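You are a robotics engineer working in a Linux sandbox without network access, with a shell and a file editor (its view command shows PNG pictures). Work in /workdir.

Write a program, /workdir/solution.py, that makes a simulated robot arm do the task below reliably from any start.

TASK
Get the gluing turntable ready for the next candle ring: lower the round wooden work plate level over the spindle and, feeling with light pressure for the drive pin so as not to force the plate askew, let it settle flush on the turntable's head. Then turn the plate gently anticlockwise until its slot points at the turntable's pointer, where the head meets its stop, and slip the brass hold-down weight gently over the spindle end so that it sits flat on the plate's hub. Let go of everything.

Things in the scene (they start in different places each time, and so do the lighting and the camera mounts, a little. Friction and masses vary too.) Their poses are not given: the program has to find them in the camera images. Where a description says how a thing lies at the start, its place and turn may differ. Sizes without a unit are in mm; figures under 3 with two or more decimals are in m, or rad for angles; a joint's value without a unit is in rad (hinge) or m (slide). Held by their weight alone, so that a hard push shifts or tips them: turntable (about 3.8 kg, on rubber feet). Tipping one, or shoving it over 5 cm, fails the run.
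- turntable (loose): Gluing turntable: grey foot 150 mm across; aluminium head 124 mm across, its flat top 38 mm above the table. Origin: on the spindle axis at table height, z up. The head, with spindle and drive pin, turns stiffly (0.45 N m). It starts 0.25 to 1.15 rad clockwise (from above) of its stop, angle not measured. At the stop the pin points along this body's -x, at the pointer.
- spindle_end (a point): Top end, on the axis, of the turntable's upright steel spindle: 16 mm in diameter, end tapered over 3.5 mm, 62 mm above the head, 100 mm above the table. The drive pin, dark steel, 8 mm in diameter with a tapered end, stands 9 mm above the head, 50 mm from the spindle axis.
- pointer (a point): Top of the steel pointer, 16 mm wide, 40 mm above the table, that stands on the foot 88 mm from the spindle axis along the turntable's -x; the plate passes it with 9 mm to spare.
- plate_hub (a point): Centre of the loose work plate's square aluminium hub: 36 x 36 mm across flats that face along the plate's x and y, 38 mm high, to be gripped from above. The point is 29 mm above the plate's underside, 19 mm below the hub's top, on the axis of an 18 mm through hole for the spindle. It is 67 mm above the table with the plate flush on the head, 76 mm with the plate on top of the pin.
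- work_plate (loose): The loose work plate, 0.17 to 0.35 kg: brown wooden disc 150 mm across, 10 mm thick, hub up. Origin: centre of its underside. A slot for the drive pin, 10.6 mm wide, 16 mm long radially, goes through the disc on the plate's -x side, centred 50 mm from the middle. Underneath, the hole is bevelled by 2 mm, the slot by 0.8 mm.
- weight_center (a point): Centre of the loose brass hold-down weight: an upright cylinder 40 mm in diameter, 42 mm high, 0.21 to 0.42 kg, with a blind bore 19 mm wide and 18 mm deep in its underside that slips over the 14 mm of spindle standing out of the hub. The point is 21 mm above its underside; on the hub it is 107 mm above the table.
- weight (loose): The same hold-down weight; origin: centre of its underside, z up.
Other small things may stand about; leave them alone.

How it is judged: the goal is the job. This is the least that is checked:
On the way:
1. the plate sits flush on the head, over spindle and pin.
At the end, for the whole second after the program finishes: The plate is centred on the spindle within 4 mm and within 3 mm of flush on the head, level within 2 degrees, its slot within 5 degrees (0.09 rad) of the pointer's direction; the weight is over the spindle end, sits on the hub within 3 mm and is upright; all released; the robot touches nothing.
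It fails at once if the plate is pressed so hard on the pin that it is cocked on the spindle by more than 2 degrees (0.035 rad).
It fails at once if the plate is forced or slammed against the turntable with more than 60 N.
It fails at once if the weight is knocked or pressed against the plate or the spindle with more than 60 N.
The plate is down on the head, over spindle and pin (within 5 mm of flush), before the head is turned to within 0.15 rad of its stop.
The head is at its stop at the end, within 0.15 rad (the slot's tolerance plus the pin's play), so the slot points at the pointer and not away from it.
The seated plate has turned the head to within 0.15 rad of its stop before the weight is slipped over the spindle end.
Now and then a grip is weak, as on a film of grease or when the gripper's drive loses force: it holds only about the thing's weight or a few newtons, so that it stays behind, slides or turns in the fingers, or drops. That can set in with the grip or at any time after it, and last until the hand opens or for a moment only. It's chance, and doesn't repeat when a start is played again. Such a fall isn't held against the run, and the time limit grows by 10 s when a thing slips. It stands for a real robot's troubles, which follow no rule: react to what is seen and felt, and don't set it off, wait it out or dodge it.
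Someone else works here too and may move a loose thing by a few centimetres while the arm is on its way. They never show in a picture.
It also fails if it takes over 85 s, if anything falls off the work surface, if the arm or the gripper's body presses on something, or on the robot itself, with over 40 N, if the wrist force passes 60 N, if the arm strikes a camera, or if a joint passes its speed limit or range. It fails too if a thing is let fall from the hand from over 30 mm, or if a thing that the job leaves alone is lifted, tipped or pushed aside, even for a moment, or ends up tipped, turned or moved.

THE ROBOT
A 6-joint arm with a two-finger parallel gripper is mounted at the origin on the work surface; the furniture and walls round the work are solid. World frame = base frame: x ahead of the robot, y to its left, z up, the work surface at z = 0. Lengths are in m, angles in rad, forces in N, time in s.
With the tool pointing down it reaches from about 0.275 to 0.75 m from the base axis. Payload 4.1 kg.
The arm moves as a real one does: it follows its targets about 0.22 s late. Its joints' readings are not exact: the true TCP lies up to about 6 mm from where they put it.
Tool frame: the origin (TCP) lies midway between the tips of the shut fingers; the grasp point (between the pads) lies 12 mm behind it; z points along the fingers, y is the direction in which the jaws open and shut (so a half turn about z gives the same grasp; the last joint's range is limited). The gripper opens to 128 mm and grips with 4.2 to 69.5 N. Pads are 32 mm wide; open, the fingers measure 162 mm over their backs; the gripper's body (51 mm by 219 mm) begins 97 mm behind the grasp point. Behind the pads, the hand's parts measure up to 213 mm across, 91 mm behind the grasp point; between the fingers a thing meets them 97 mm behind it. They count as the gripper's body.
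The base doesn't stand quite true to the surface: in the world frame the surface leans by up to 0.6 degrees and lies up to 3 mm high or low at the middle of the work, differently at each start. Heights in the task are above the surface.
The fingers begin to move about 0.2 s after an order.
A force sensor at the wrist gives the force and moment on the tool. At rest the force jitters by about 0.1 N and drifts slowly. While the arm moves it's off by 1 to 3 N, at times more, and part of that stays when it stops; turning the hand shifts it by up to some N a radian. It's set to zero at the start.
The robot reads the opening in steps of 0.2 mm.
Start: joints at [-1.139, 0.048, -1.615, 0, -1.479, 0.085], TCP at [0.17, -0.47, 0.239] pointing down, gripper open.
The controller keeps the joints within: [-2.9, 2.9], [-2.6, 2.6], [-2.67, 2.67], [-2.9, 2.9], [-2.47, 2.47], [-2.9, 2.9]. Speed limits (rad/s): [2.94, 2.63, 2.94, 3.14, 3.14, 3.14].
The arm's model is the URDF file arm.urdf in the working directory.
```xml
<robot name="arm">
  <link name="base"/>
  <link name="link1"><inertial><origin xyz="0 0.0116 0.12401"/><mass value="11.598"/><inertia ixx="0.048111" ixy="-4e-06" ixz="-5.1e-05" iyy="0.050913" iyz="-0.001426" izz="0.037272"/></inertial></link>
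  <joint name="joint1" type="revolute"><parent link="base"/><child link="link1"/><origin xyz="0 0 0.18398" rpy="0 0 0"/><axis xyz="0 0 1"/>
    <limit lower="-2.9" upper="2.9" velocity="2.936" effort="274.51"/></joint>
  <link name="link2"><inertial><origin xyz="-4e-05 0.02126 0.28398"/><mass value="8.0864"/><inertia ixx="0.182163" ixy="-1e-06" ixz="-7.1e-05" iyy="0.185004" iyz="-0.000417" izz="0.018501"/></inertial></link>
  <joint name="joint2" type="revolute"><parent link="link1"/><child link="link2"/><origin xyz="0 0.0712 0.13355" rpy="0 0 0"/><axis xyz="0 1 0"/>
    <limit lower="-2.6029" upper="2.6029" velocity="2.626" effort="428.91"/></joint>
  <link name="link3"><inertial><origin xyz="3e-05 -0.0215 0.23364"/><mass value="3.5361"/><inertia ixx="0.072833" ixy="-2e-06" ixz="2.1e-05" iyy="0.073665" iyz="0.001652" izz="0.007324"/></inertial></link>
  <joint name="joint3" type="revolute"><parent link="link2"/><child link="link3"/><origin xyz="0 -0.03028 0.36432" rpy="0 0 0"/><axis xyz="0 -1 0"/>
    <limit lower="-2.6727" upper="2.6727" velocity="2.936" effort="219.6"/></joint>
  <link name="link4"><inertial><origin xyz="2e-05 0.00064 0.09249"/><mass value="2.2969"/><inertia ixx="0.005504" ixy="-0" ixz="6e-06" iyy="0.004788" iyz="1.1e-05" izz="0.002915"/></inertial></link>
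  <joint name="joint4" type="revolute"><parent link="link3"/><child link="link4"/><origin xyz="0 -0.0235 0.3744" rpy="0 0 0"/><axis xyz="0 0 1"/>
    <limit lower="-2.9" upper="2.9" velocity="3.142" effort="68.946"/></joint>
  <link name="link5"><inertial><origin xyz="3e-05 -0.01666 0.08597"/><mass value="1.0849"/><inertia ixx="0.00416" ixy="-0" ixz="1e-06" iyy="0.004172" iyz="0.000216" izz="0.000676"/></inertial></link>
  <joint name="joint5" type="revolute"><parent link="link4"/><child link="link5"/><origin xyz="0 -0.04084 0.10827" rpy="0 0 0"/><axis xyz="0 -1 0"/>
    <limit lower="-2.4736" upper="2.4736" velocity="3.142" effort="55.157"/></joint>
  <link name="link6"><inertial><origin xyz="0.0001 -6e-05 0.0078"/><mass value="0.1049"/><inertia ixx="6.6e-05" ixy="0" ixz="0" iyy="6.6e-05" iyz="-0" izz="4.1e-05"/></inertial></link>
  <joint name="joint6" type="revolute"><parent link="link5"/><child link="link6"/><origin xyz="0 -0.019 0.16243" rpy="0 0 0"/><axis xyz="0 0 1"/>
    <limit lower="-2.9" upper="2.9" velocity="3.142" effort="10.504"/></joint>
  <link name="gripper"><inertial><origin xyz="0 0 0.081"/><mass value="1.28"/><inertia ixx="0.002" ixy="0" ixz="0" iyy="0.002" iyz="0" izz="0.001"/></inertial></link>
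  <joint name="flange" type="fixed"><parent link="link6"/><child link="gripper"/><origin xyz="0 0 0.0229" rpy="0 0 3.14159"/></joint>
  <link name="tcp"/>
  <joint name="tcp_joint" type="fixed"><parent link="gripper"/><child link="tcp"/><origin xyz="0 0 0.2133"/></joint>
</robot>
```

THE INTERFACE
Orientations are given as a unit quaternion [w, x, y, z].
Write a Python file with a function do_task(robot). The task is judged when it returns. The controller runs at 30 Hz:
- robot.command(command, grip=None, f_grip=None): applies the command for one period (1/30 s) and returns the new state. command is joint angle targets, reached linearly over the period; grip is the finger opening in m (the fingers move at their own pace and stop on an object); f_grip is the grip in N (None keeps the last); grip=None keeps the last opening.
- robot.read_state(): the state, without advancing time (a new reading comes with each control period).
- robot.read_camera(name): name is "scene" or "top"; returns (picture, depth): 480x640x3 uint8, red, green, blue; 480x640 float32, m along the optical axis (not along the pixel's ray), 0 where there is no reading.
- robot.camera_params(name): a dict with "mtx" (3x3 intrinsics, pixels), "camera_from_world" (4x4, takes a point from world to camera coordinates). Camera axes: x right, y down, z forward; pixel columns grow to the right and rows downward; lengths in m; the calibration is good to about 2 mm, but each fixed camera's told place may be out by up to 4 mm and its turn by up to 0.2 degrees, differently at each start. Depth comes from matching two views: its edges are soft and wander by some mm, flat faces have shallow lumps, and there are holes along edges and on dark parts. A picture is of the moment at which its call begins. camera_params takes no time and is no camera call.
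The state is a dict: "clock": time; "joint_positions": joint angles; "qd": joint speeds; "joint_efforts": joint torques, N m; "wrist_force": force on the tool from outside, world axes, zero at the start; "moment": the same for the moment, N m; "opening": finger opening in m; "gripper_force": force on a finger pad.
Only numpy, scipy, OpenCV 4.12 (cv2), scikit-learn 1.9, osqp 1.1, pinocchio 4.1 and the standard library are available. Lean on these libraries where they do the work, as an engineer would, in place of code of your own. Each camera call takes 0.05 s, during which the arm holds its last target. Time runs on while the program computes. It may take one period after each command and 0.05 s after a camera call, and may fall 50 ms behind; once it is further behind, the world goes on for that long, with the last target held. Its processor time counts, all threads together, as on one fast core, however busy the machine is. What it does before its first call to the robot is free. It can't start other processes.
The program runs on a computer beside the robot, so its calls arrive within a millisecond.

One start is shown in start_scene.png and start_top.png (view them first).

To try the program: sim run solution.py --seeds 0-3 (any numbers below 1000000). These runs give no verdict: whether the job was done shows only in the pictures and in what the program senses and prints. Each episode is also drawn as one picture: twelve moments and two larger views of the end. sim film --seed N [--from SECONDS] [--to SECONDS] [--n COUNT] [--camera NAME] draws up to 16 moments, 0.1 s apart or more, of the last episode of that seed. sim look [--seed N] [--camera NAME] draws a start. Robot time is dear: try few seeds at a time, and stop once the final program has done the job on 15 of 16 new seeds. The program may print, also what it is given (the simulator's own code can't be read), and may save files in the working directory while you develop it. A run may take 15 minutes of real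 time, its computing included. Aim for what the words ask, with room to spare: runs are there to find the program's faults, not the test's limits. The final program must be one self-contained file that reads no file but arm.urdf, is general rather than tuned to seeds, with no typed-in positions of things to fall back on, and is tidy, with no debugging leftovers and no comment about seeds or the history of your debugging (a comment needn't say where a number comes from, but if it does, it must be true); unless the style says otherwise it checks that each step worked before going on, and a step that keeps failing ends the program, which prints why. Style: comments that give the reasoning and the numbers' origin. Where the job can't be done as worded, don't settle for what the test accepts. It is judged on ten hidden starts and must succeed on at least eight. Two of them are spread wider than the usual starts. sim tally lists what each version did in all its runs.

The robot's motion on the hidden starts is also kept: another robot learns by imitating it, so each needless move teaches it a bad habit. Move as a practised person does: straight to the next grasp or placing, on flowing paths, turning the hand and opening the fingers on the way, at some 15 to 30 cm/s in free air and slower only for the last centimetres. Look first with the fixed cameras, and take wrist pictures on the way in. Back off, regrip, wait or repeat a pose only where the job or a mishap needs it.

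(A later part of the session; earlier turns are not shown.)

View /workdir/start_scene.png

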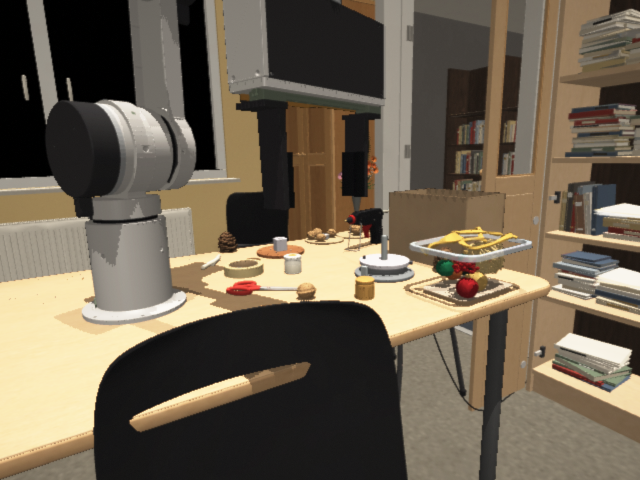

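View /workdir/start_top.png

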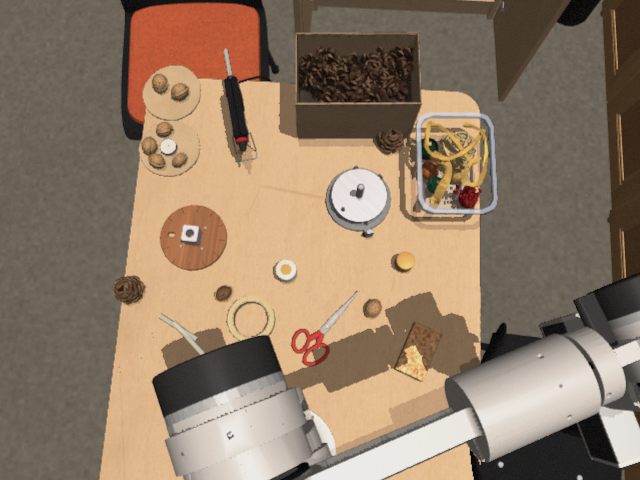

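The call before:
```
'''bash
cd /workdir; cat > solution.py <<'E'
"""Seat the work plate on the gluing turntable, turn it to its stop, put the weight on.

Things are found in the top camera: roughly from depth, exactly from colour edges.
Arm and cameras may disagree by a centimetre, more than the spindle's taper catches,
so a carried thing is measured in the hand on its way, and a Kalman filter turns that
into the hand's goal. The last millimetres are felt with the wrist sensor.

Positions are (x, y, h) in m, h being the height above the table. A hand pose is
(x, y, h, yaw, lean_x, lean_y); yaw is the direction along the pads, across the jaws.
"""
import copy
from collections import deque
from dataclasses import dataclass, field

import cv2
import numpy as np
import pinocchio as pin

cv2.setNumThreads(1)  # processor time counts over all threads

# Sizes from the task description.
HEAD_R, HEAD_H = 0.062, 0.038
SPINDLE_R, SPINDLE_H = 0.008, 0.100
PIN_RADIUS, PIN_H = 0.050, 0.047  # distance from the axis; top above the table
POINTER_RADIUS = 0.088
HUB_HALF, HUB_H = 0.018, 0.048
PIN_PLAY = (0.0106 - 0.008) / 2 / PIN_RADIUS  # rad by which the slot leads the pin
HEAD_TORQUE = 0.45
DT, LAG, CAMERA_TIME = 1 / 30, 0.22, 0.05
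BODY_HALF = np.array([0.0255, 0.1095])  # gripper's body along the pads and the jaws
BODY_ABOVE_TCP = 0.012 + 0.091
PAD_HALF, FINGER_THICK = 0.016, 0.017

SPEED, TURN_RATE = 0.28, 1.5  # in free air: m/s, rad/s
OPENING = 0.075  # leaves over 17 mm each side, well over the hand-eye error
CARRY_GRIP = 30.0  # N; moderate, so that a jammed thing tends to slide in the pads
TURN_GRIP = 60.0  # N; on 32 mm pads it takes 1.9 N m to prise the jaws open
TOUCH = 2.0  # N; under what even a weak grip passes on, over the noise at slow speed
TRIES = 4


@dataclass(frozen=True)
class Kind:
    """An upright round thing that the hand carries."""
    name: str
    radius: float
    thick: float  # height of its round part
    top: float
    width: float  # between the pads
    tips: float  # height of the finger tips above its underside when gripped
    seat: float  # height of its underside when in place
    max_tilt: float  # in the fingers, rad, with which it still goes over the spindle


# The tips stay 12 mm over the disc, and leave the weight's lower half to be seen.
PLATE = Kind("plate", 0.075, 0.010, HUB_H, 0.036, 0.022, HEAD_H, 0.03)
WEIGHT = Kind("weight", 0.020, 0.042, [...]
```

    if good.mean() < 0.45 or score.max() < 0.3:
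        return None
    return pos + np.r_[x[0] * across, x[1]], x[2] / kind.radius


# ---------------------------------------------------------------- moving

class Stroke:
    """A change of pose whose speed rises smoothly, holds, and falls smoothly."""

    def __init__(self, delta, start, duration, ramp):
        self.delta, self.start, self.end = delta, start, start + duration
        self.ramp = min(ramp, duration / 2)

    def at(self, t):
        def ramped(s):  # distance covered at a speed that rises to 1 as half a cosine
            u = np.clip(s, 0, self.ramp)
            return (u - self.ramp / np.pi * np.sin(np.pi * u / self.ramp)) / 2 + max(s - self.ramp, 0)

        braking = self.end - self.ramp
        return self.delta * (ramped(t - self.start) - ramped(t - braking)) / (braking - self.start)


class Arm:
    """Moves the hand as a sum of overlapping strokes, so paths flow and can be amended."""

    def __init__(self, robot, model, table):
        self.robot, self.model, self.table = robot, model, table
        self.data, self.tcp = model.createData(), model.getFrameId("tcp")
        self.state = robot.read_state()
        self.q = np.array(self.state["joint_positions"])
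        self.yaw0 = self.pose[3]
        self.base, self.strokes = self.pose, []
        self.grip, self.grip_force = OPENING, CARRY_GRIP
        self.load = None  # the Kind in the hand, whose loss is watched for
        self.readings = deque(maxlen=8)
        self.zero = np.zeros(6)
        self.bias_sums = np.zeros(2, complex), 0.5

    @property
    def time(self):
        return self.state["clock"]

    @property
    def pose(self):
        """The pose that the joints read."""
        q = self.state["joint_positions"]
        pin.framesForwardKinematics(self.model, self.data, q)
        frame = self.data.oMf[self.tcp]
        rough = q[0] - q[5]  # the yaw of a hand pointing down, without wrapping
        yaw = rough + wrap(azimuth(frame.rotation[:, 0]) - rough)
        lean = -frame.rotation[:2, 2] - self.table.normal[:2]
        return np.r_[self.table.from_world(frame.translation), yaw, lean]

    @property
    def goal(self):
        return self.base + sum(s.delta for s in self.strokes)

    @property
    def busy_until(self):
        return max([self.time] + [s.end for s in self.strokes])

    def target(self, t):
        return self.base + sum(s.at(t) for s in self.strokes)

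    def jacobian(self, q):
        return pin.computeFrameJacobian(self.model, self.data, q, self.tcp, pin.LOCAL_WORLD_ALIGNED)

    def solve(self, pose):
        """Joint angles for a pose, by Newton's method from the present arm shape."""
        up = self.table.normal[:2] + pose[4:]
        z = -np.r_[up, np.sqrt(1 - up @ up)]
        x = np.r_[unit(pose[3]), -unit(pose[3]) @ z[:2] / z[2]]
        x /= np.linalg.norm(x)
        rotation, position = np.c_[x, np.cross(z, x), z], self.table.to_world(pose[:2], pose[2])
        q = self.q.copy()
        q[0] = azimuth(pose)
        q[5] = q[0] - pose[3]
        for _ in range(20):
            pin.framesForwardKinematics(self.model, self.data, q)
            frame = self.data.oMf[self.tcp]
            error = np.r_[position - frame.translation, pin.log3(rotation @ frame.rotation.T)]
            if np.abs(error).max() < 1e-6 and (np.abs(q) < self.model.upperPositionLimit - 0.02).all():
                return q
            q = q + np.clip(np.linalg.solve(self.jacobian(q), error), -0.4, 0.4)
        raise Failure(f"the pose {pose.round(3)} is out of reach")

    def add(self, delta, start=None, duration=None, ramp=0.45):
        """Lay a stroke over those under way. Returns the time at which it ends."""
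        delta = np.r_[delta, np.zeros(6 - len(delta))]
        if duration is None:
            duration = stroke_time(delta, ramp)
        self.strokes.append(Stroke(delta, self.time if start is None else start, duration, ramp))
        return self.strokes[-1].end

    def shift(self, delta):
        """Change the target at once, for the small steps of force control."""
        self.base = self.base + np.r_[delta, np.zeros(6 - len(delta))]

    def brake(self):
        """Give up the strokes under way and come to rest within a quarter of a second."""
        here = self.target(self.time)
        velocity = (here - self.target(self.time - DT)) / DT
        stop = Stroke(velocity * 0.25, self.time - 0.25, 0.5, 0.25)  # only its second half is left
        self.base, self.strokes = here - stop.at(self.time), [stop]

    def tick(self, lead=0.0):
        self.state = self.robot.read_state()
        for stroke in [s for s in self.strokes if s.end <= self.time]:
            self.base = self.base + stroke.delta
            self.strokes.remove(stroke)
        self.q = self.solve(self.target(self.time + DT + lead))
        self.state = self.robot.command(self.q, grip=self.grip, f_grip=self.grip_force)
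        self.readings.append(self.unbiased())
        if self.load and self.state["opening"] < self.load.width - 0.006:
            name, self.load = self.load.name, None
            raise Lost(f"the {name} slipped out of the fingers")

    def run_until(self, t):
        """Follow the strokes in free air, learning the sensor's bias on the way."""
        while self.time < t - DT / 2:
            self.tick()
            turned, raw = self.turned(), self.raw_wrench()
            level = raw[[0, 3]] + 1j * raw[[1, 4]]
            self.bias_sums = (self.bias_sums[0] + level * np.conj(turned),
                              self.bias_sums[1] + abs(turned)**2)

    def wait(self, seconds):
        end = self.time + seconds
        while self.time < end - DT / 2:
            self.tick()

    def raw_wrench(self):
        return np.r_[self.state["wrist_force"], self.state["moment"]]

    def turned(self):
        return np.exp(1j * self.pose[3]) - np.exp(1j * self.yaw0)

    def unbiased(self):
        """The sensor's level bias is a fixed vector in the hand, which turns with it."""
        force, moment = self.bias_sums[0] / self.bias_sums[1] * self.turned()
        return self.raw_wrench() - [force.real, force.imag, 0, moment.real, moment.imag, 0]

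    def tare(self):
        self.zero = np.median(self.readings, axis=0)

    @property
    def wrench(self):
        return (self.readings[-1] + self.readings[-2]) / 2 - self.zero


def stroke_time(delta, ramp=0.45):
    cruise = max(np.linalg.norm(delta[:3]) / SPEED, abs(delta[3]) / TURN_RATE,
                 np.linalg.norm(delta[4:]) / 0.5)
    # A stroke too short to reach full speed keeps the same acceleration.
    return cruise + ramp if cruise > ramp else max(2 * np.sqrt(cruise * ramp), 0.3)


class HandEye:
    """Kalman filter for where the hand and its load are, as the top camera would see them.

    State: the camera's shift (3), errors of the joints' readings (5), and the load's
    underside in the hand (along the pads, along the jaws, up).
    """

    def __init__(self, arm, camera_rise):
        self.arm = arm
        self.x = np.r_[0, 0, camera_rise, np.zeros(8)]
        # The task's bounds: some 4 mm for the camera, 3 mm for the table's height,
        # and 6 mm at the TCP, which is about 3 mrad in each joint.
        self.cov = np.diag(np.r_[0.0035, 0.0035, 0.002, np.full(5, 0.003), np.zeros(3)]**2)

    def rows(self, pose, q):
        turn = pin.rpy.rpyToMatrix(-pose[5], pose[4], 0) @ pin.rpy.rpyToMatrix(0, 0, pose[3])
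        return np.c_[np.eye(3), self.arm.jacobian(q)[:3, :5], turn]

    def load_at(self):
        pose = self.arm.pose
        return pose[:3] + self.rows(pose, self.arm.state["joint_positions"]) @ self.x

    def pose_for(self, pos, yaw, lean=(0.0, 0.0)):
        """The hand's pose that brings the load's underside to pos."""
        pose = np.r_[pos - [0, 0, self.x[10]], yaw, lean]
        pose[:3] = pos - self.rows(pose, self.arm.solve(pose)) @ self.x
        return pose

    def expect(self, kind):
        """Forget the last load and assume a centred grasp of the next."""
        self.x[8:] = 0, 0, -kind.tips
        self.cov[8:], self.cov[:, 8:] = 0, 0
        self.loosen(0.02, 0.02)
        self.cov[9, 9] = 0.0003**2  # the jaws centre it

    def loosen(self, along, up):
        """Allow for the load having slid on the pads."""
        self.cov[[8, 10], [8, 10]] += np.square([along, up])

    def observe(self, pos, directions, sigma):
        """The load is at pos now, to within sigma along each of the directions."""
        directions = np.atleast_2d(directions)
        rows = directions @ self.rows(self.arm.pose, self.arm.state["joint_positions"])
        spread = rows @ self.cov @ rows.T + np.diag(np.broadcast_to(sigma, len(rows))**2)
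        gain = np.linalg.solve(spread, rows @ self.cov).T
        self.x += gain @ directions @ (pos - self.load_at())
        self.cov -= gain @ rows @ self.cov


# ---------------------------------------------------------------- the job

UP = np.array([0.0, 0.0, 1.0])


class Job:
    def __init__(self, robot):
        model = pin.buildModelFromUrdf("arm.urdf")
        self.robot = robot
        self.params = {name: robot.camera_params(name) for name in ("top", "scene")}
        top = View(robot.read_camera("top"), self.params["top"], Plane([0, 0, 0]))
        points, _ = top.cloud(step=4)
        self.table = Plane.fit(points[(np.abs(points[:, 2]) < 0.025) & (np.hypot(*points[:, :2].T) < 0.8)])
        top = top.over(self.table)
        survey = Survey(top)
        self.turntable = self.require(find_turntable(top, survey), "turntable")
        self.things = {PLATE: self.require(find_plate(top, survey, self.turntable.pos), "plate"),
                       WEIGHT: self.require(find_weight(top, survey), "weight")}
        plate, weight = self.things[PLATE].pos, self.things[WEIGHT].pos
        self.wood = np.median(redness(top.colour(plate[:2] + 0.062 * RIM, PLATE.thick)))
        self.obstacles = self.find_obstacles(survey)

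        picture = robot.read_camera("scene")
        self.shifts = {"top": 0.0}
        self.shifts["scene"] = scene_shift(View(picture, self.params["scene"], self.table), self.turntable.pos)
        self.background = View(picture, self.params["scene"], self.table, self.shifts["scene"])
        self.turntable_view = self.background
        face = brass_face(self.background, weight)
        self.face_to_centre = None if face is None else weight[:2] - face

        self.arm = Arm(robot, model, self.table)
        # The table is within 3 mm of z = 0, so most of its seen height is the camera's error.
        middle = (plate + weight + self.turntable.pos)[:2] / 3
        self.eye = HandEye(self.arm, 0.8 * self.table.to_world(middle, 0.0)[2])
        self.slot_in_hand = 0.0

    @staticmethod
    def require(thing, name):
        if thing is None:
            raise Failure(f"the {name} is not to be seen lying as it can be gripped")
        return thing

    def find_obstacles(self, survey):
        """Points on all that stands about, without the robot and the job's own things."""
        keep = (survey.h > 0.015) & (survey.distance([0, 0]) > 0.22)
        keep &= survey.distance(self.turntable.pos[:2]) > 0.1
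        keep &= survey.distance(self.things[PLATE].pos[:2]) > 0.05
        keep &= survey.distance(self.things[WEIGHT].pos[:2]) > 0.032
        return survey.points[keep][::2]

    # ---- looking

    def look(self, name):
        # The target is held during the call, so it is sent half that time ahead.
        self.arm.tick(lead=CAMERA_TIME / 2)
        return View(self.robot.read_camera(name), self.params[name], self.table, self.shifts[name])

    def step_aside(self, pos):
        """After a mishap: swing the arm out of the top camera's way and survey."""
        arm, bearing = self.arm, azimuth(pos)
        swing = bearing + (0.7 if bearing < 0.1 else -0.8)
        yaw = np.clip(arm.goal[3], swing - 2.7, swing + 2.7)
        aside = np.r_[0.42 * unit(swing), 0.17, yaw, 0, 0]
        self.travel(aside, aside[2])
        arm.run_until(arm.busy_until + LAG)
        view = self.look("top")
        return view, Survey(view)

    def find_again(self, kind, near):
        """Find a thing that has slipped, and the turntable that it may have struck."""
        view, survey = self.step_aside(near)
        if kind is PLATE:
            self.turntable = find_turntable(view, survey) or self.turntable
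            thing = find_plate(view, survey, self.turntable.pos)
        else:
            thing = find_weight(view, survey, (0.0, HEAD_H + PLATE.thick, WEIGHT.seat))
        self.things[kind] = self.require(thing, kind.name)
        self.turntable_view = self.look("scene")

    def follow(self, kind):
        """Look whether a thing that lies under the hand has been moved. False if unseen."""
        thing = self.things[kind]
        if kind is PLATE:
            found = track_plate(self.look("top"), thing.pos, self.wood, 0.06)
            xy = None if found is None else found[0]
        else:
            face = brass_face(self.look("scene"), thing.pos)
            xy = None if face is None or self.face_to_centre is None else face + self.face_to_centre
        if xy is not None and np.linalg.norm(xy - thing.pos[:2]) > 0.005:
            thing.pos, thing.sigma = np.r_[xy, thing.pos[2]], 0.003
        return xy is not None

    def sight_plate_rim(self):
        view = self.look("top")
        pos = self.eye.load_at()
        found = track_plate(view, pos, self.wood, 0.015)
        if found is not None:
            xy, normals = found
            # Rim points share their errors, so a quarter turn of them counts as about 1 mm.
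            weights, axes = np.linalg.eigh(normals.T @ normals)
            sigma = np.maximum(0.0035 / np.sqrt(weights + 1e-3), 0.001)
            # Taken at a wrong height, the plate appears shifted along the line of sight.
            slant = (xy - view.eye[:2]) / (view.eye[2] - pos[2])
            self.eye.observe(np.r_[xy, pos[2]], np.c_[axes.T, axes.T @ slant], sigma)

    def sight_load(self, kind):
        """Measure the load over the spindle. Returns False if the turntable has moved."""
        view = self.look("scene")
        pos = self.eye.load_at()
        found = measure_held(view, self.background, kind, pos, left_of(unit(self.arm.pose[3])))
        if found is not None:
            seen, tilt = found
            if abs(tilt) > kind.max_tilt or abs(seen[2] - pos[2]) > 0.008:
                self.eye.loosen(0.01, 0.02)
                self.eye.observe(seen, UP, 0.0015)
                raise Mishap(f"the {kind.name} has shifted in the fingers")
            slid = np.abs(seen - pos).max() > 0.004
            self.eye.loosen(*((0.005, 0.005) if slid else (0.001, 0.0005)))
            self.eye.observe(seen, [np.r_[view.across(pos), 0], UP], [0.0008, 0.002])
        return not turntable_moved(view, self.turntable_view, self.turntable.pos)

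    # ---- planning

    def clearance(self, pose, opening):
        """The least gap between the hand at a pose and the things that stand about."""
        p = self.obstacles[np.linalg.norm(self.obstacles[:, :2] - pose[:2], axis=1) < 0.16] - pose[:3]
        if len(p) < 5:
            return 0.05
        pads = unit(pose[3])
        local = np.abs(p[:, :2] @ np.c_[pads, left_of(pads)])
        boxes = (BODY_HALF, BODY_ABOVE_TCP), ([PAD_HALF, opening / 2 + FINGER_THICK], 0.0)
        gaps = np.min([np.c_[local - half, low - p[:, 2]].max(1) for half, low in boxes], axis=0)
        return np.partition(gaps, 3)[3]  # the very nearest points are depth noise

    def crowding(self, pos, kind, yaws, opening):
        """A cost, in rad of needless turning, for passing within 2 cm of something."""
        if np.abs(np.asarray(yaws) - azimuth(pos)).max() > 2.72:  # the last joint ends at 2.9
            return 1e3
        gap = min(self.clearance(np.r_[pos + kind.tips * UP, yaw], opening) for yaw in yaws)
        return 400 * max(0.02 - gap, 0)

    def plan_plate(self):
        """Of the grasps on the hub's flats, the one with least turning that stays clear."""
        plate, table = self.things[PLATE], self.turntable
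        seat, sweep = table.pos + PLATE.seat * UP, wrap(table.yaw - table.pin) + PIN_PLAY
        plans = []
        for grasp in wrap(plate.yaw, np.pi / 2) + np.arange(-3, 4) * np.pi / 2:
            cost = 0.5 * abs(grasp - self.arm.goal[3]) + self.crowding(plate.pos, PLATE, [grasp], OPENING)
            for turn in wrap(table.pin - plate.yaw) + np.array([-2, 0, 2]) * np.pi:
                yaws = grasp + turn + np.linspace(-0.1, sweep + 0.05, 6)
                plans.append((cost + abs(turn) + self.crowding(seat, PLATE, yaws, OPENING), grasp, turn))
        _, grasp, turn = min(plans)
        return grasp, grasp + turn

    def plan_weight(self):
        """Yaws for gripping and placing the weight.

        It is placed with the pads across the scene camera's sight: that camera then
        measures its offset along the pads, and the jaws centre it the other way.
        """
        weight, seat = self.things[WEIGHT], self.turntable.pos + WEIGHT.seat * UP
        now, across = self.arm.goal[3], azimuth(self.background.across(seat))
        plans = []
        for place in wrap(across, np.pi) + np.array([-1, 0, 1]) * np.pi:
            cost = self.crowding(seat, WEIGHT, [place], OPENING)
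            for grasp in place + np.arange(-8, 9) * np.pi / 12:
                turning = abs(grasp - now) + 1.3 * abs(place - grasp)
                plans.append((cost + turning + self.crowding(weight.pos, WEIGHT, [grasp], OPENING), grasp, place))
        return min(plans)[1:]

    def highest(self, a, b, radius):
        """The height of the tallest thing within a radius of the line from a to b."""
        p, line = self.obstacles[:, :2] - a[:2], b[:2] - a[:2]
        along = np.clip(p @ line / max(line @ line, 1e-9), 0, 1)
        h = self.obstacles[np.linalg.norm(p - along[:, None] * line, axis=1) < radius, 2]
        return np.sort(h)[-4] if len(h) >= 4 else 0.0

    def travel(self, pose, cruise, free=None):
        """One arc to a pose: up to the cruising height, across, and down.

        The hand sets off across once it is above the height `free`.
        Returns the time at which it has got across.
        """
        arm, here = self.arm, self.arm.goal
        start, across = arm.time, (pose - here) * [1, 1, 0, 1, 1, 1]
        if cruise > here[2]:
            rise = Stroke(cruise - here[2], start, stroke_time(np.r_[0, 0, cruise - here[2], 0], 0.35), 0.35)
            arm.add(rise.delta * UP, start, rise.end - start, rise.ramp)
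            free = min(cruise - 0.02 if free is None else free, cruise - 0.001)
            while here[2] + rise.at(start) < free:
                start += DT
        end = arm.add(across, start)
        if cruise < here[2]:
            arm.add((cruise - here[2]) * UP, start, end - start)
        if pose[2] < cruise:
            arm.add((pose[2] - cruise) * UP, max(end - 0.45, start), ramp=0.35)
        return end

    def amend(self, pose, axes):
        """Blend a correction of the goal into the motion under way."""
        delta = (pose - self.arm.goal) * axes
        return self.arm.add(delta) if np.abs(delta).max() > 1e-4 else self.arm.time

    # ---- gripping

    def pick(self, kind, yaw):
        arm, eye, thing = self.arm, self.eye, self.things[kind]
        arm.grip, arm.grip_force = OPENING, CARRY_GRIP
        eye.expect(kind)

        def pose_at(rise):
            return eye.pose_for(thing.pos + rise * np.r_[thing.lean, 1], yaw, thing.lean)

        # Come down to 3 cm over its top, and look there whether it has been moved.
        hover = kind.top - kind.tips + 0.03
        above = pose_at(hover)
        cruise = above[2]
        if np.linalg.norm(above[:2] - arm.goal[:2]) > 0.04:
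            cruise = max(cruise, SPINDLE_H + 0.025, self.highest(arm.goal, above, 0.06) + 0.025)
        arrival = self.travel(above, cruise)
        arm.run_until(arrival + 0.05)
        for _ in range(TRIES):
            before = thing.pos
            if not thing.lean.any():
                self.follow(kind)
            if thing.pos is before:
                break
            arm.run_until(self.amend(pose_at(hover), 1) - 0.1)
        arm.tare()
        end = arm.add(pose_at(0.0) - arm.goal, duration=0.85)
        while arm.time < end + LAG - 0.05:
            arm.tick()
            if arm.wrench[2] > 8:
                arm.base, arm.strokes = arm.pose, []
                raise Mishap(f"a finger came down on the {kind.name}")
            if arm.time > end - 0.1:  # the fingers start 0.2 s after the order
                arm.grip = 0.0
        self.await_grip(kind)
        along = np.r_[unit(yaw), 0]
        eye.observe(thing.pos, [along, UP], [thing.sigma, thing.sigma])

    def await_grip(self, kind):
        arm, deadline = self.arm, self.arm.time + 1.2
        openings = deque(maxlen=3)
        while arm.time < deadline:
            arm.tick()
            openings.append(arm.state["opening"])
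            if len(openings) == 3 and np.ptp(openings) < 0.0003 and abs(openings[-1] - kind.width) < 0.002:
                arm.load = kind
                return
        raise Mishap(f"the fingers did not close on the {kind.name}")

    def release(self):
        """Open the hand; it may rise as soon as the pads have parted from the load."""
        arm = self.arm
        held, deadline = arm.state["opening"], arm.time + 1.0
        arm.load, arm.grip = None, OPENING
        while arm.state["opening"] < min(held + 0.002, OPENING - 0.002):
            arm.tick()
            if arm.time > deadline:
                raise Failure("the fingers do not open")

    def put_back(self, kind):
        """Stand a badly held thing on the table where it came from, to grip it anew."""
        arm, thing = self.arm, self.things[kind]
        spot = self.free_spot(kind, thing.pos)
        yaw = np.clip(arm.goal[3], azimuth(spot) - 2.7, azimuth(spot) + 2.7)
        cruise = self.eye.pose_for(spot + (SPINDLE_H + 0.03) * UP, yaw)[2]
        self.travel(self.eye.pose_for(spot + 0.03 * UP, yaw), cruise, cruise - 0.005)
        arm.run_until(arm.busy_until + LAG)
        arm.tare()
        # A tilted thing touches with its edge first; pressing on lays it flat.
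        while arm.wrench[2] < 10 and self.eye.load_at()[2] > -0.003:
            arm.shift(-UP * DT * (0.008 if arm.wrench[2] > TOUCH else 0.015))
            arm.tick()
        arm.shift((arm.pose[2] - arm.goal[2]) * UP)
        thing.pos = self.eye.load_at() * [1, 1, 0]
        self.release()

    def free_spot(self, kind, near):
        """The nearest place on the table with room for a thing."""
        spots = near[:2] + (np.arange(0, 0.2, 0.02)[:, None, None] * RIM[::6]).reshape(-1, 2)
        for xy in spots:
            room = np.partition(np.linalg.norm(self.obstacles[:, :2] - xy, axis=1), 3)[3]
            room = min(room, np.linalg.norm(xy - self.turntable.pos[:2]) - POINTER_RADIUS - 0.005)
            if room > kind.radius + 0.012 and 0.32 < np.linalg.norm(xy) < 0.68:
                return np.r_[xy, 0.0]
        raise Failure(f"there is no room to put the {kind.name} down")

    # ---- placing

    def carry(self, kind, yaw):
        """Bring the load to just over the spindle end, measuring it on the way."""
        arm, eye = self.arm, self.eye
        for _ in range(TRIES):
            over = self.turntable.pos + SPINDLE_H * UP
            # High enough for a load that has slid to the finger tips to clear the spindle.
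            here = eye.load_at()
            height = max(SPINDLE_H + 0.028, self.highest(here, over, kind.radius + 0.01) + 0.015)
            cruise = eye.pose_for(over * [1, 1, 0] + height * UP, yaw)[2]
            beside = max(self.highest(here, over, kind.radius + 0.03), here[2], 0.04)
            arrival = self.travel(eye.pose_for(over + 0.028 * UP, yaw), cruise, cruise - height + beside + 0.015)
            if kind is PLATE:
                # Over the turntable the arm may hide the plate from above, so look early too.
                for when in (arm.time + 0.5, arrival - 0.55, arrival - 0.05):
                    arm.run_until(when)
                    self.sight_plate_rim()
                self.amend(eye.pose_for(over, yaw), [1, 1, 0, 0, 0, 0])
            arm.run_until(arrival)
            arm.add(eye.pose_for(over + 0.013 * UP, yaw) - arm.goal, duration=0.6)
            arm.run_until(arrival + 0.25)
            if self.sight_load(kind):
                end = arm.add(eye.pose_for(over + 0.008 * UP, yaw) - arm.goal, duration=0.45)
                arm.run_until(end - 0.1)
                return
            yaw += self.find_turntable_again(kind)
        raise Failure("the turntable keeps moving")

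    def find_turntable_again(self, kind):
        """Find the moved turntable. Returns the angle by which the load must turn with it."""
        old = self.turntable
        view, survey = self.step_aside(old.pos)
        if kind is PLATE:
            self.turntable = self.require(find_turntable(view, survey), "turntable")
        else:
            plate = track_plate(view, old.pos + HEAD_H * UP, self.wood, 0.08)
            self.turntable = Thing(np.r_[self.require(plate, "turntable")[0], 0.0], old.yaw, old.pin)
        self.turntable_view = self.look("scene")
        return wrap(self.turntable.pin - old.pin)

    def give_way(self):
        """Yield sideways to the spindle; the gain is low enough for the arm's lag."""
        self.arm.shift(np.clip(0.0004 * deadband(self.arm.wrench[:2], 1.0), -0.005, 0.005) * DT)

    def lower(self, kind):
        """Lower the load over the spindle by feel until it rests on its seat."""
        arm, eye = self.arm, self.eye
        arm.tare()
        # Slow where it may meet something, as the arm goes on for 0.22 s: (from, to, m/s).
        zones = [(SPINDLE_H + 0.006, SPINDLE_H - 0.005, 0.012), (kind.seat + 0.003, -1.0, 0.008)]
        if kind is PLATE:
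            # 2 degrees are 1.7 mm at the pin, which the arm must not overrun.
            zones.append((PIN_H + 0.003, PIN_H - 0.003, 0.006))
        speed, touched, searched, deadline = 0.012, None, 0.0, arm.time + 16
        while arm.time < deadline:
            h, press = eye.load_at()[2], arm.wrench[2]
            lead = arm.pose[2] - arm.target(arm.time)[2]
            if h < kind.seat - 0.008:
                raise Mishap(f"the {kind.name} met no seat")
            if press < TOUCH:
                limit = min(np.sqrt(v**2 + 0.12 * max(h - lead - top, 0)) for top, end, v in zones if h > end)
                speed = min(speed + 0.1 * DT, limit, 0.035)
                arm.shift(-speed * DT * UP)
                touched = None
            elif touched is None:
                # Take back the lag, but for the 0.3 mm that make a light pressure.
                arm.shift(max(lead - 0.0003, 0) * UP)
                speed, touched = 0.003, arm.time
            else:
                arm.shift(0.0001 * max(press - 4, 0) * DT * UP)
                if h < kind.seat + 0.004 and arm.time > touched + 0.15:
                    return
                if arm.time > touched + 0.6:
                    self.search(kind, h, searched)
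                    searched += DT
            self.give_way()
            if kind is PLATE and h < PIN_H + 0.003:
                arm.shift([0, 0, 0, 0.3 * deadband(arm.wrench[5], 0.04) * DT])
            arm.tick()
        raise Mishap(f"the {kind.name} does not go down")

    def search(self, kind, h, t):
        """One step, t seconds into feeling for the spindle or the pin under light pressure."""
        if h > SPINDLE_H - 0.006 and t < 6:
            # A spiral at about 8 mm/s, its turns 3.5 mm apart: less than the taper catches.
            a, b = (np.sqrt(29 * s) for s in (t, t + DT))
            self.arm.shift(0.0035 / (2 * np.pi) * (b * unit(b) - a * unit(a)))
        elif kind is PLATE and h < PIN_H + 0.005 and t < 8:
            # 0.15 rad one way, then 0.3 the other, then 0.45 back.
            self.arm.shift([0, 0, 0, (0.15 if 1 < t < 4 else -0.15) * DT])
        else:
            raise Mishap(f"the {kind.name} sticks {1000 * (h - kind.seat):.0f} mm above its seat")

    def turn_to_stop(self):
        """Turn the seated plate until the torque rises at the stop."""
        arm, table = self.arm, self.turntable
        arm.grip_force = TURN_GRIP
        start = arm.goal[3]
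        stop = start + wrap(table.yaw + PIN_PLAY - start - self.slot_in_hand)
        rate, noted, dragged = 0.0, -np.inf, False
        while True:
            pose, target = arm.pose, arm.goal
            # The torque about the spindle, which stands a little off the hand's axis.
            lever = self.eye.x[8] * unit(pose[3])
            torque = left_of(lever) @ arm.wrench[:2] - arm.wrench[5]
            dragged |= torque > 0.5 * HEAD_TORQUE
            if arm.state["opening"] > PLATE.width + 0.003:
                raise Mishap("the hub turns in the fingers")
            if torque > HEAD_TORQUE + 0.3:
                if pose[3] > stop - 0.12:
                    break
                if torque > HEAD_TORQUE + 0.8:
                    raise Mishap("the head jams before its stop")
            if pose[3] > stop + 0.15 or (pose[3] > start + 0.25 and not dragged):
                raise Mishap("the plate turns without meeting the stop")
            # Creep from 0.04 rad before the place where the pointer puts the stop.
            rate = min(rate + 1.5 * DT, 0.6, np.sqrt(0.07**2 + 2.0 * max(stop - 0.04 - target[3], 0)))
            turn = rate * DT
            arm.shift(np.r_[-turn * left_of(lever), 0.0001 * (arm.wrench[2] - 3) * DT, turn])
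            self.give_way()
            arm.tick()
            if pose[3] > noted + 0.3:
                noted = pose[3]
                self.eye.observe(table.pos + PLATE.seat * UP, np.eye(3), 0.001)
        arm.shift([0, 0, 0, pose[3] - 0.004 - arm.goal[3]])  # unwind, so nothing springs on release
        table.pin = table.yaw

    # ---- the steps, each tried again after a mishap

    def recover(self, kind, mishap):
        print(f"{self.arm.time:.1f} s: {mishap}; trying again")
        arm = self.arm
        arm.brake()
        near = self.eye.load_at()
        on_spindle = np.linalg.norm((near - self.turntable.pos)[:2]) < 0.01 and near[2] < SPINDLE_H - 0.005
        if arm.load and not (on_spindle and near[2] < kind.seat + 0.014):
            try:
                self.put_back(kind)
            except Lost:
                arm.brake()
            near = self.eye.load_at()
        self.release()
        self.find_again(kind, near)

    def attempt(self, kind, step):
        for _ in range(TRIES):
            try:
                return step()
            except Mishap as mishap:
                self.recover(kind, mishap)
        raise Failure(f"the {kind.name} could not be placed in {TRIES} tries")

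    def on_spindle(self, kind):
        pos = self.things[kind].pos
        return np.linalg.norm((pos - self.turntable.pos)[:2]) < 0.008 and pos[2] > kind.seat - 0.005

    def fit_plate(self):
        grasp, place = self.plan_plate()
        self.pick(PLATE, grasp)
        self.slot_in_hand = self.things[PLATE].yaw - grasp
        if self.on_spindle(PLATE):
            self.arm.add([0, 0, 0.003])  # take its weight, to feel for the seat from there
            self.arm.wait(0.8)
        else:
            self.carry(PLATE, place)
        self.lower(PLATE)
        self.turn_to_stop()
        self.release()

    def fit_weight(self):
        if self.on_spindle(WEIGHT):
            return
        grasp, place = self.plan_weight()
        self.pick(WEIGHT, grasp)
        self.carry(WEIGHT, place)
        self.lower(WEIGHT)
        self.release()

    def run(self):
        self.attempt(PLATE, self.fit_plate)
        self.turntable_view = self.look("scene")
        self.attempt(WEIGHT, self.fit_weight)
        self.arm.run_until(self.arm.add(0.06 * UP) + LAG)


def do_task(robot):
    try:
        Job(robot).run()
    except Failure as failure:
        print(f"Stopped: {failure}")
E
cat > t4.py <<'E'
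import pickle,glob,time,numpy as np,cv2,pinocchio as pin
import solution as S
np.set_printoptions(suppress=True,linewidth=200,precision=2)
class R:
    def __init__(s,im,P,st): s.im,s.P,s.st=im,P,st
    def read_camera(s,n): return s.im[n]
    def camera_params(s,n): return s.P[n]
    def read_state(s): return s.st
for f in sorted(glob.glob('data/g*.pkl')):
    d=pickle.load(open(f,'rb'));o=[]
    for k in range(2):
        t=time.time();j=S.Job(R({c:d[c][k] for c in('top','scene')},{c:d[c+'_p'] for c in('top','scene')},d['s']));t1=time.time();pp=j.plan_plate();t2=time.time();pw=j.plan_weight();t3=time.time()
        print(np.array([t1-t,t2-t1,t3-t2]),j.things[S.PLATE].pos*1e3,round(j.things[S.PLATE].yaw,3),j.turntable.pos[:2]*1e3,round(j.turntable.yaw,3),round(j.turntable.pin,3),j.things[S.WEIGHT].pos[:2]*1e3,j.shifts['scene']*1e3,None if j.face_to_centre is None else j.face_to_centre*1e3,round(j.wood,2),np.r_[pp,pw])
for nm in ('data/e5774','data/e5857'):
    L,P,c,o=pickle.load(open(nm+'.pkl','rb'))
    fr=[pickle.load(open(f,'rb')) for f in sorted(glob.glob(nm+'_*.fr'))]
    r=R(fr[0][2],P,fr[0][1]);j=S.Job(r);j.eye.expect(S.PLATE);held=False
    for tag,s,cc in fr:
        j.arm.state=s;top=S.View(cc['top'],P['top'],j.table);sc=S.View(cc['scene'],P['scene'],j.table,j.shifts['scene'])
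        th=j.things[S.PLATE]
        if tag=='closed': held=True;j.eye.observe(th.pos,[np.r_[S.unit(j.arm.pose[3]),0],S.UP],.0007)
        if tag=='tow': held=False
        pos=j.eye.load_at() if held else th.pos
        t=time.time();f=S.track_plate(top,pos,j.wood,.015 if held else .06);t1=time.time()
        m=S.measure_held(sc,j.background,S.PLATE,pos,S.left_of(S.unit(j.arm.pose[3]))) if held else None;t2=time.time()
        b=S.brass_face(sc,j.things[S.WEIGHT].pos)
        v=(j.arm.jacobian(s['joint_positions'])@s['qd'])[:3]
        print(tag,round(s['clock'],1),np.array([t1-t,t2-t1])*1e3,'v',v,'top',f and ((f[0]-pos[:2])*1e3,len(f[1])),'scene',m and ((m[0]-pos)*1e3,round(m[1],3)),'w',None if b is None else (b+j.face_to_centre-j.things[S.WEIGHT].pos[:2])*1e3,S.turntable_moved(sc,j.background,j.turntable.pos))
E
python t4.py | sed 's/np.float64//g;s/array//g'
```

```text
[0.15 0.02 0.01] [485.9  248.55   0.  ] 2.846 [592.84  -7.5 ] 2.797 2.185 [ 522.51 -197.51] [ 4.14 -3.23 -1.43] [12.79 15.85] 0.39 [-0.3  -0.96 -0.66 -0.66]
[0.11 0.02 0.01] [485.95 248.54   0.  ] 2.843 [592.85  -7.52] 2.798 2.19 [ 522.41 -197.55] [ 4.14 -3.23 -1.34] [14.11 14.84] 0.39 [-0.3  -0.95 -0.66 -0.66]
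[0.11 0.02 0.01] [455.34 168.62   0.  ] -2.472 [585.6  -38.98] 3.503 2.671 [ 381.72 -232.7 ] [-4.31  3.42 -2.82] [ 8.73 11.45] 0.45 [ 0.67 -0.47 -0.68 -0.68]
[0.1  0.02 0.01] [455.41 168.59   0.  ] -2.474 [585.61 -38.98] 3.502 2.67 [ 381.79 -232.56] [-4.31  3.42 -2.62] [ 8.48 11.4 ] 0.45 [ 0.67 -0.47 -0.68 -0.68]
[0.1  0.02 0.01] [490.13 272.38   0.  ] 2.227 [ 586.03 -105.13] 3.188 2.152 [ 380.64 -207.06] [ 2.82 -2.47 -0.88] [5.6  8.69] 0.38 [-0.91 -0.99 -0.71 -0.71]
[0.1  0.02 0.01] [490.1  272.36   0.  ] 2.226 [ 586.05 -105.11] 3.189 2.157 [ 380.57 -207.11] [ 2.82 -2.47 -0.82] [5.42 9.55] 0.38 [-0.92 -0.99 -0.71 -0.71]
[0.1  0.01 0.01] [526.15 138.52   0.  ] -1.183 [577.54 -86.23] 2.712 2.3 [ 382.81 -225.77] [ 0.77 -0.64 -5.18] None 0.4 [ 0.39 -2.41 -0.69 -0.69]
[0.1  0.02 0.01] [526.14 138.54   0.  ] -1.18 [577.63 -86.22] 2.712 2.3 [ 382.91 -225.83] [ 0.77 -0.64 -5.1 ] None 0.4 [ 1.96 -0.84 -0.69 -0.69]
[0.11 0.01 0.01] [520.43 157.96   0.  ] 1.201 [ 520.73 -119.62] 2.931 1.847 [ 451.85 -309.56] [-1.16  0.95 -0.29] [8.94 9.37] 0.42 [-1.94 -1.29 -0.42 -0.69]
[0.1  0.01 0.01] [520.45 157.92   0.  ] 1.202 [ 520.71 -119.62] 2.933 1.849 [ 451.79 -309.77] [-1.16  0.95  0.38] [9.93 9.67] 0.42 [-0.37  0.28 -0.42 -0.69]
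[0.11 0.01 0.01] [501.82 152.01   0.  ] 1.246 [554.46 -39.24] 3.025 2.761 [ 388.63 -235.47] [ 1.79 -1.36 -3.14] [6.63 8.27] 0.35 [-1.9  -0.38 -0.65 -0.65]
[0.1  0.01 0.01] [501.83 152.04   0.  ] 1.245 [554.41 -39.27] 3.025 2.761 [ 388.43 -235.35] [ 1.79 -1.36 -2.79] [7.58 9.56] 0.35 [-0.33  1.19 -0.65 -0.65]
[0.11 0.01 0.01] [511.69 180.15   0.  ] -3.051 [ 558.65 -117.75] 2.76 2.168 [ 465.24 -338.1 ] [ 0.19 -0.16 -7.81] [ 9.48 11.54] 0.4 [ 0.09 -0.97 -0.18 -0.71]
[0.1  0.01 0.01] [511.64 180.16   0.  ] -3.051 [ 558.64 -117.69] 2.76 2.172 [ 465.5 -338.1] [ 0.19 -0.16 -8.01] [10.35 12.6 ] 0.4 [ 0.09 -0.97 -0.18 -0.71]
[0.1  0.02 0.01] [492.74 131.66   0.  ] 0.374 [602.25 -97.66] 2.885 2.021 [ 328.82 -334.03] [ 1.67 -1.51 -8.1 ] None 0.41 [-1.2   0.45 -0.73 -0.73]
[0.1  0.02 0.01] [492.67 131.65   0.  ] 0.371 [602.2  -97.65] 2.886 2.022 [ 328.58 -333.95] [ 1.67 -1.51 -8.18] None 0.41 [-1.2   0.45 -0.73 -0.73]
[0.1  0.01 0.01] [514.76 199.22   0.  ] -0.454 [ 512.86 -133.04] 2.813 2.117 [ 441.15 -273.98] [-1.92  1.6   1.03] [6.44 6.  ] 0.4 [-2.02  0.55 -0.7  -0.7 ]
[0.1  0.01 0.01] [514.78 199.22   0.  ] -0.452 [ 512.87 -133.03] 2.814 2.118 [ 441.23 -274.16] [-1.92  1.6   1.06] [7.61 6.71] 0.4 [-2.02  0.55 -0.7  -0.7 ]
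[0.1  0.01 0.01] [472.26 249.05   0.  ] -2.742 [540.33  43.13] 3.386 3.038 [ 382.65 -307.66] [-0.82  0.58 -2.45] [ 7.81 10.36] 0.44 [-1.17 -1.67 -0.62 -0.62]
[0.1  0.01 0.01] [472.28 249.08   0.  ] -2.742 [540.36  43.14] 3.386 3.038 [ 382.63 -307.76] [-0.82  0.58 -3.09] [ 8.1  10.05] 0.44 [-1.17 -1.67 -0.62 -0.62]
[0.11 0.01 0.01] [423.79 281.8    0.  ] -3.119 [ 538.86 -143.57] 3.349 2.881 [ 463.7  -361.25] [ 3.18 -2.82 -0.67] [15.28 14.81] 0.4 [ 0.02 -0.26 -0.46 -0.72]
[0.1  0.01 0.01] [423.72 281.81   0.  ] -3.119 [ 538.93 -143.53] 3.35 2.882 [ 463.99 -361.41] [ 3.18 -2.82 -1.27] [15.91 14.9 ] 0.4 [-1.55 -1.83 -0.2  -0.72]
[0.1  0.01 0.01] [453.98 217.12   0.  ] 2.172 [581.33 -80.01] 2.73 1.726 [ 485.34 -183.63] [-0.56  0.49 -3.41] [7.61 6.63] 0.4 [-0.97 -1.42 -0.72 -0.72]
[0.09 0.01 0.01] [453.99 217.13   0.  ] 2.172 [581.33 -80.02] 2.729 1.725 [ 485.17 -183.65] [-0.56  0.49 -3.24] [7.88 8.2 ] 0.39 [-0.97 -1.42 -0.72 -0.72]
[0.1  0.01 0.01] [529.2  140.43   0.  ] -0.099 [504.61 -63.55] 2.849 2.013 [ 538.64 -190.93] [-1.42  1.02  2.95] [ 7.85 10.7 ] 0.4 [-1.67  0.44 -0.89 -0.63]
[0.1  0.01 0.01] [529.18 140.33   0.  ] -0.102 [504.55 -63.51] 2.848 2.012 [ 538.64 -191.13] [-1.42  1.02  4.01] [9.11 9.26] 0.4 [-1.67  0.44 -0.89 -0.63]
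[0.11 0.01 0.01] [430.99 250.18   0.  ] -1.095 [571.94 -21.56] 2.934 1.85 [ 464.22 -351.42] [ 1.38 -1.07  3.48] [11.43 11.24] 0.37 [ 2.05 -1.29 -0.13 -0.66]
[0.1  0.01 0.01] [430.99 250.18   0.  ] -1.094 [571.96 -21.59] 2.934 1.85 [ 464.19 -351.33] [ 1.38 -1.07  3.45] [10.65  9.98] 0.37 [ 2.05 -1.29 -0.13 -0.66]
[0.11 0.02 0.01] [501.85 143.35   0.  ] 0.691 [578.38 -32.35] 3.437 2.885 [ 516.24 -174.61] [-0.2   0.16 -3.97] [11.66 12.6 ] 0.4 [-0.88  1.31 -0.67 -0.67]
[0.1  0.02 0.01] [501.85 143.28   0.  ] 0.691 [578.29 -32.32] 3.439 2.887 [ 516.11 -174.68] [-0.39  0.31 -3.63] [13.09 13.84] 0.4 [-0.88  1.32 -0.67 -0.67]
[0.1  0.01 0.01] [451.23 189.64   0.  ] -1.442 [516.7  -33.49] 2.743 2.107 [ 380.23 -306.76] [-3.61  2.69 -3.44] [ 9.39 13.44] 0.37 [ 0.13 -2.61 -0.64 -0.64]
[0.11 0.01 0.01] [451.21 189.66   0.  ] -1.446 [516.69 -33.49] 2.744 2.108 [ 380.2  -306.74] [-3.61  2.69 -3.21] [ 9.66 12.89] 0.37 [ 0.12 -2.6  -0.64 -0.64]
start 0.0 [6.43 0.  ] v [-0.  0. -0.] top (([ 0.08, -0.02]), 69) scene None w None False
app 0.5 [4.81 0.  ] v [ 0.01  0.01 -0.  ] top (([ 0.05, -0.08]), 68) scene None w None False
app 1.0 [4.43 0.  ] v [ 0.06  0.11 -0.02] top (([ 0.03, -0.06]), 67) scene None w None False
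app 1.5 [4.84 0.  ] v [ 0.12  0.21 -0.04] top (([ 0.05, -0.05]), 69) scene None w None False
app 2.0 [5.17 0.  ] v [ 0.17  0.29 -0.05] top (([ 0.08, -0.04]), 69) scene None w None False
app 2.5 [5.02 0.  ] v [ 0.18  0.31 -0.05] top (([ 0.  , -0.09]), 68) scene None w None False
app 3.0 [4.67 0.  ] v [ 0.16  0.27 -0.05] top (([-0.08, -0.16]), 19) scene None w None False
app 3.5 [4.7 0. ] v [ 0.11  0.18 -0.03] top (([ 1.26, -0.22]), 9) scene None w None False
app 4.0 [4.76 0.  ] v [ 0.05  0.08 -0.02] top (([0.53, 0.39]), 25) scene None w None False
down 4.9 [4.61 0.  ] v [-0.   -0.   -0.06] top (([0.23, 0.31]), 30) scene None w None False
down 5.5 [4.36 0.  ] v [-0.01 -0.   -0.14] top (([0.49, 0.16]), 28) scene None w None False
down 6.1 [4.98 0.  ] v [-0.01 -0.   -0.04] top (([0.38, 0.39]), 27) scene None w None False
open 6.7 [5.07 0.  ] v [-0. -0. -0.] top (([0.47, 0.34]), 24) scene None w None False
closed 8.1 [3.5  8.72] v [-0. -0. -0.] top (([ 0.95, -0.96]), 25) scene None w None False
lift 13.3 [3.97 8.1 ] v [-0.   -0.    0.06] top (([ 2.08, -0.55]), 24) scene (([-0.63,  0.38,  5.24]), (-0.052)) w None False
lift 13.8 [3.75 7.6 ] v [0.01 0.   0.18] top (([ 1.82, -0.72]), 23) scene (([-0.43,  0.26, 13.4 ]), (-0.003)) w None False
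lift 14.3 [4.16 9.12] v [0.01 0.   0.07] top (([ 1.47, -0.52]), 28) scene (([ 1.77, -1.06,  7.21]), (-0.011)) w None False
lifted 15.0 [4.09 8.7 ] v [0. 0. 0.] top (([ 1.36, -0.8 ]), 26) scene (([ 0.52, -0.31,  4.95]), (0.007)) w None False
carry 15.5 [4.01 9.32] v [ 0.   -0.02  0.  ] top (([ 1.41, -0.77]), 27) scene (([ 1.06, -0.64,  4.53]), (-0.001)) w None False
carry 16.0 [3.93 9.6 ] v [ 0.02 -0.09  0.  ] top (([0.91, 0.78]), 21) scene (([ 3.53, -2.18,  3.6 ]), (0.001)) w None False
carry 16.5 [4.13 8.92] v [ 0.04 -0.15  0.  ] top (([1.79, 2.67]), 14) scene (([ 4.21, -2.79,  3.96]), (-0.005)) w None False
carry 17.0 [3.9  8.67] v [ 0.04 -0.16 -0.  ] top (([4.62, 5.19]), 16) scene (([ 5.75, -4.18,  3.69]), (-0.012)) w None False
Traceback (most recent call last):
  File "/workdir/t4.py", line 28, in <module>
    print(tag,round(s['clock'],1),np.array([t1-t,t2-t1])*1e3,'v',v,'top',f and ((f[0]-pos[:2])*1e3,len(f[1])),'scene',m and ((m[0]-pos)*1e3,round(m[1],3)),'w',None if b is None else (b+j.face_to_centre-j.things[S.WEIGHT].pos[:2])*1e3,S.turntable_moved(sc,j.background,j.turntable.pos))
                                                                                                                                                                                       ~^~~~~~~~~~~~~~~~~
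TypeError: unsupported operand type(s) for +: 'float' and 'NoneType'
```

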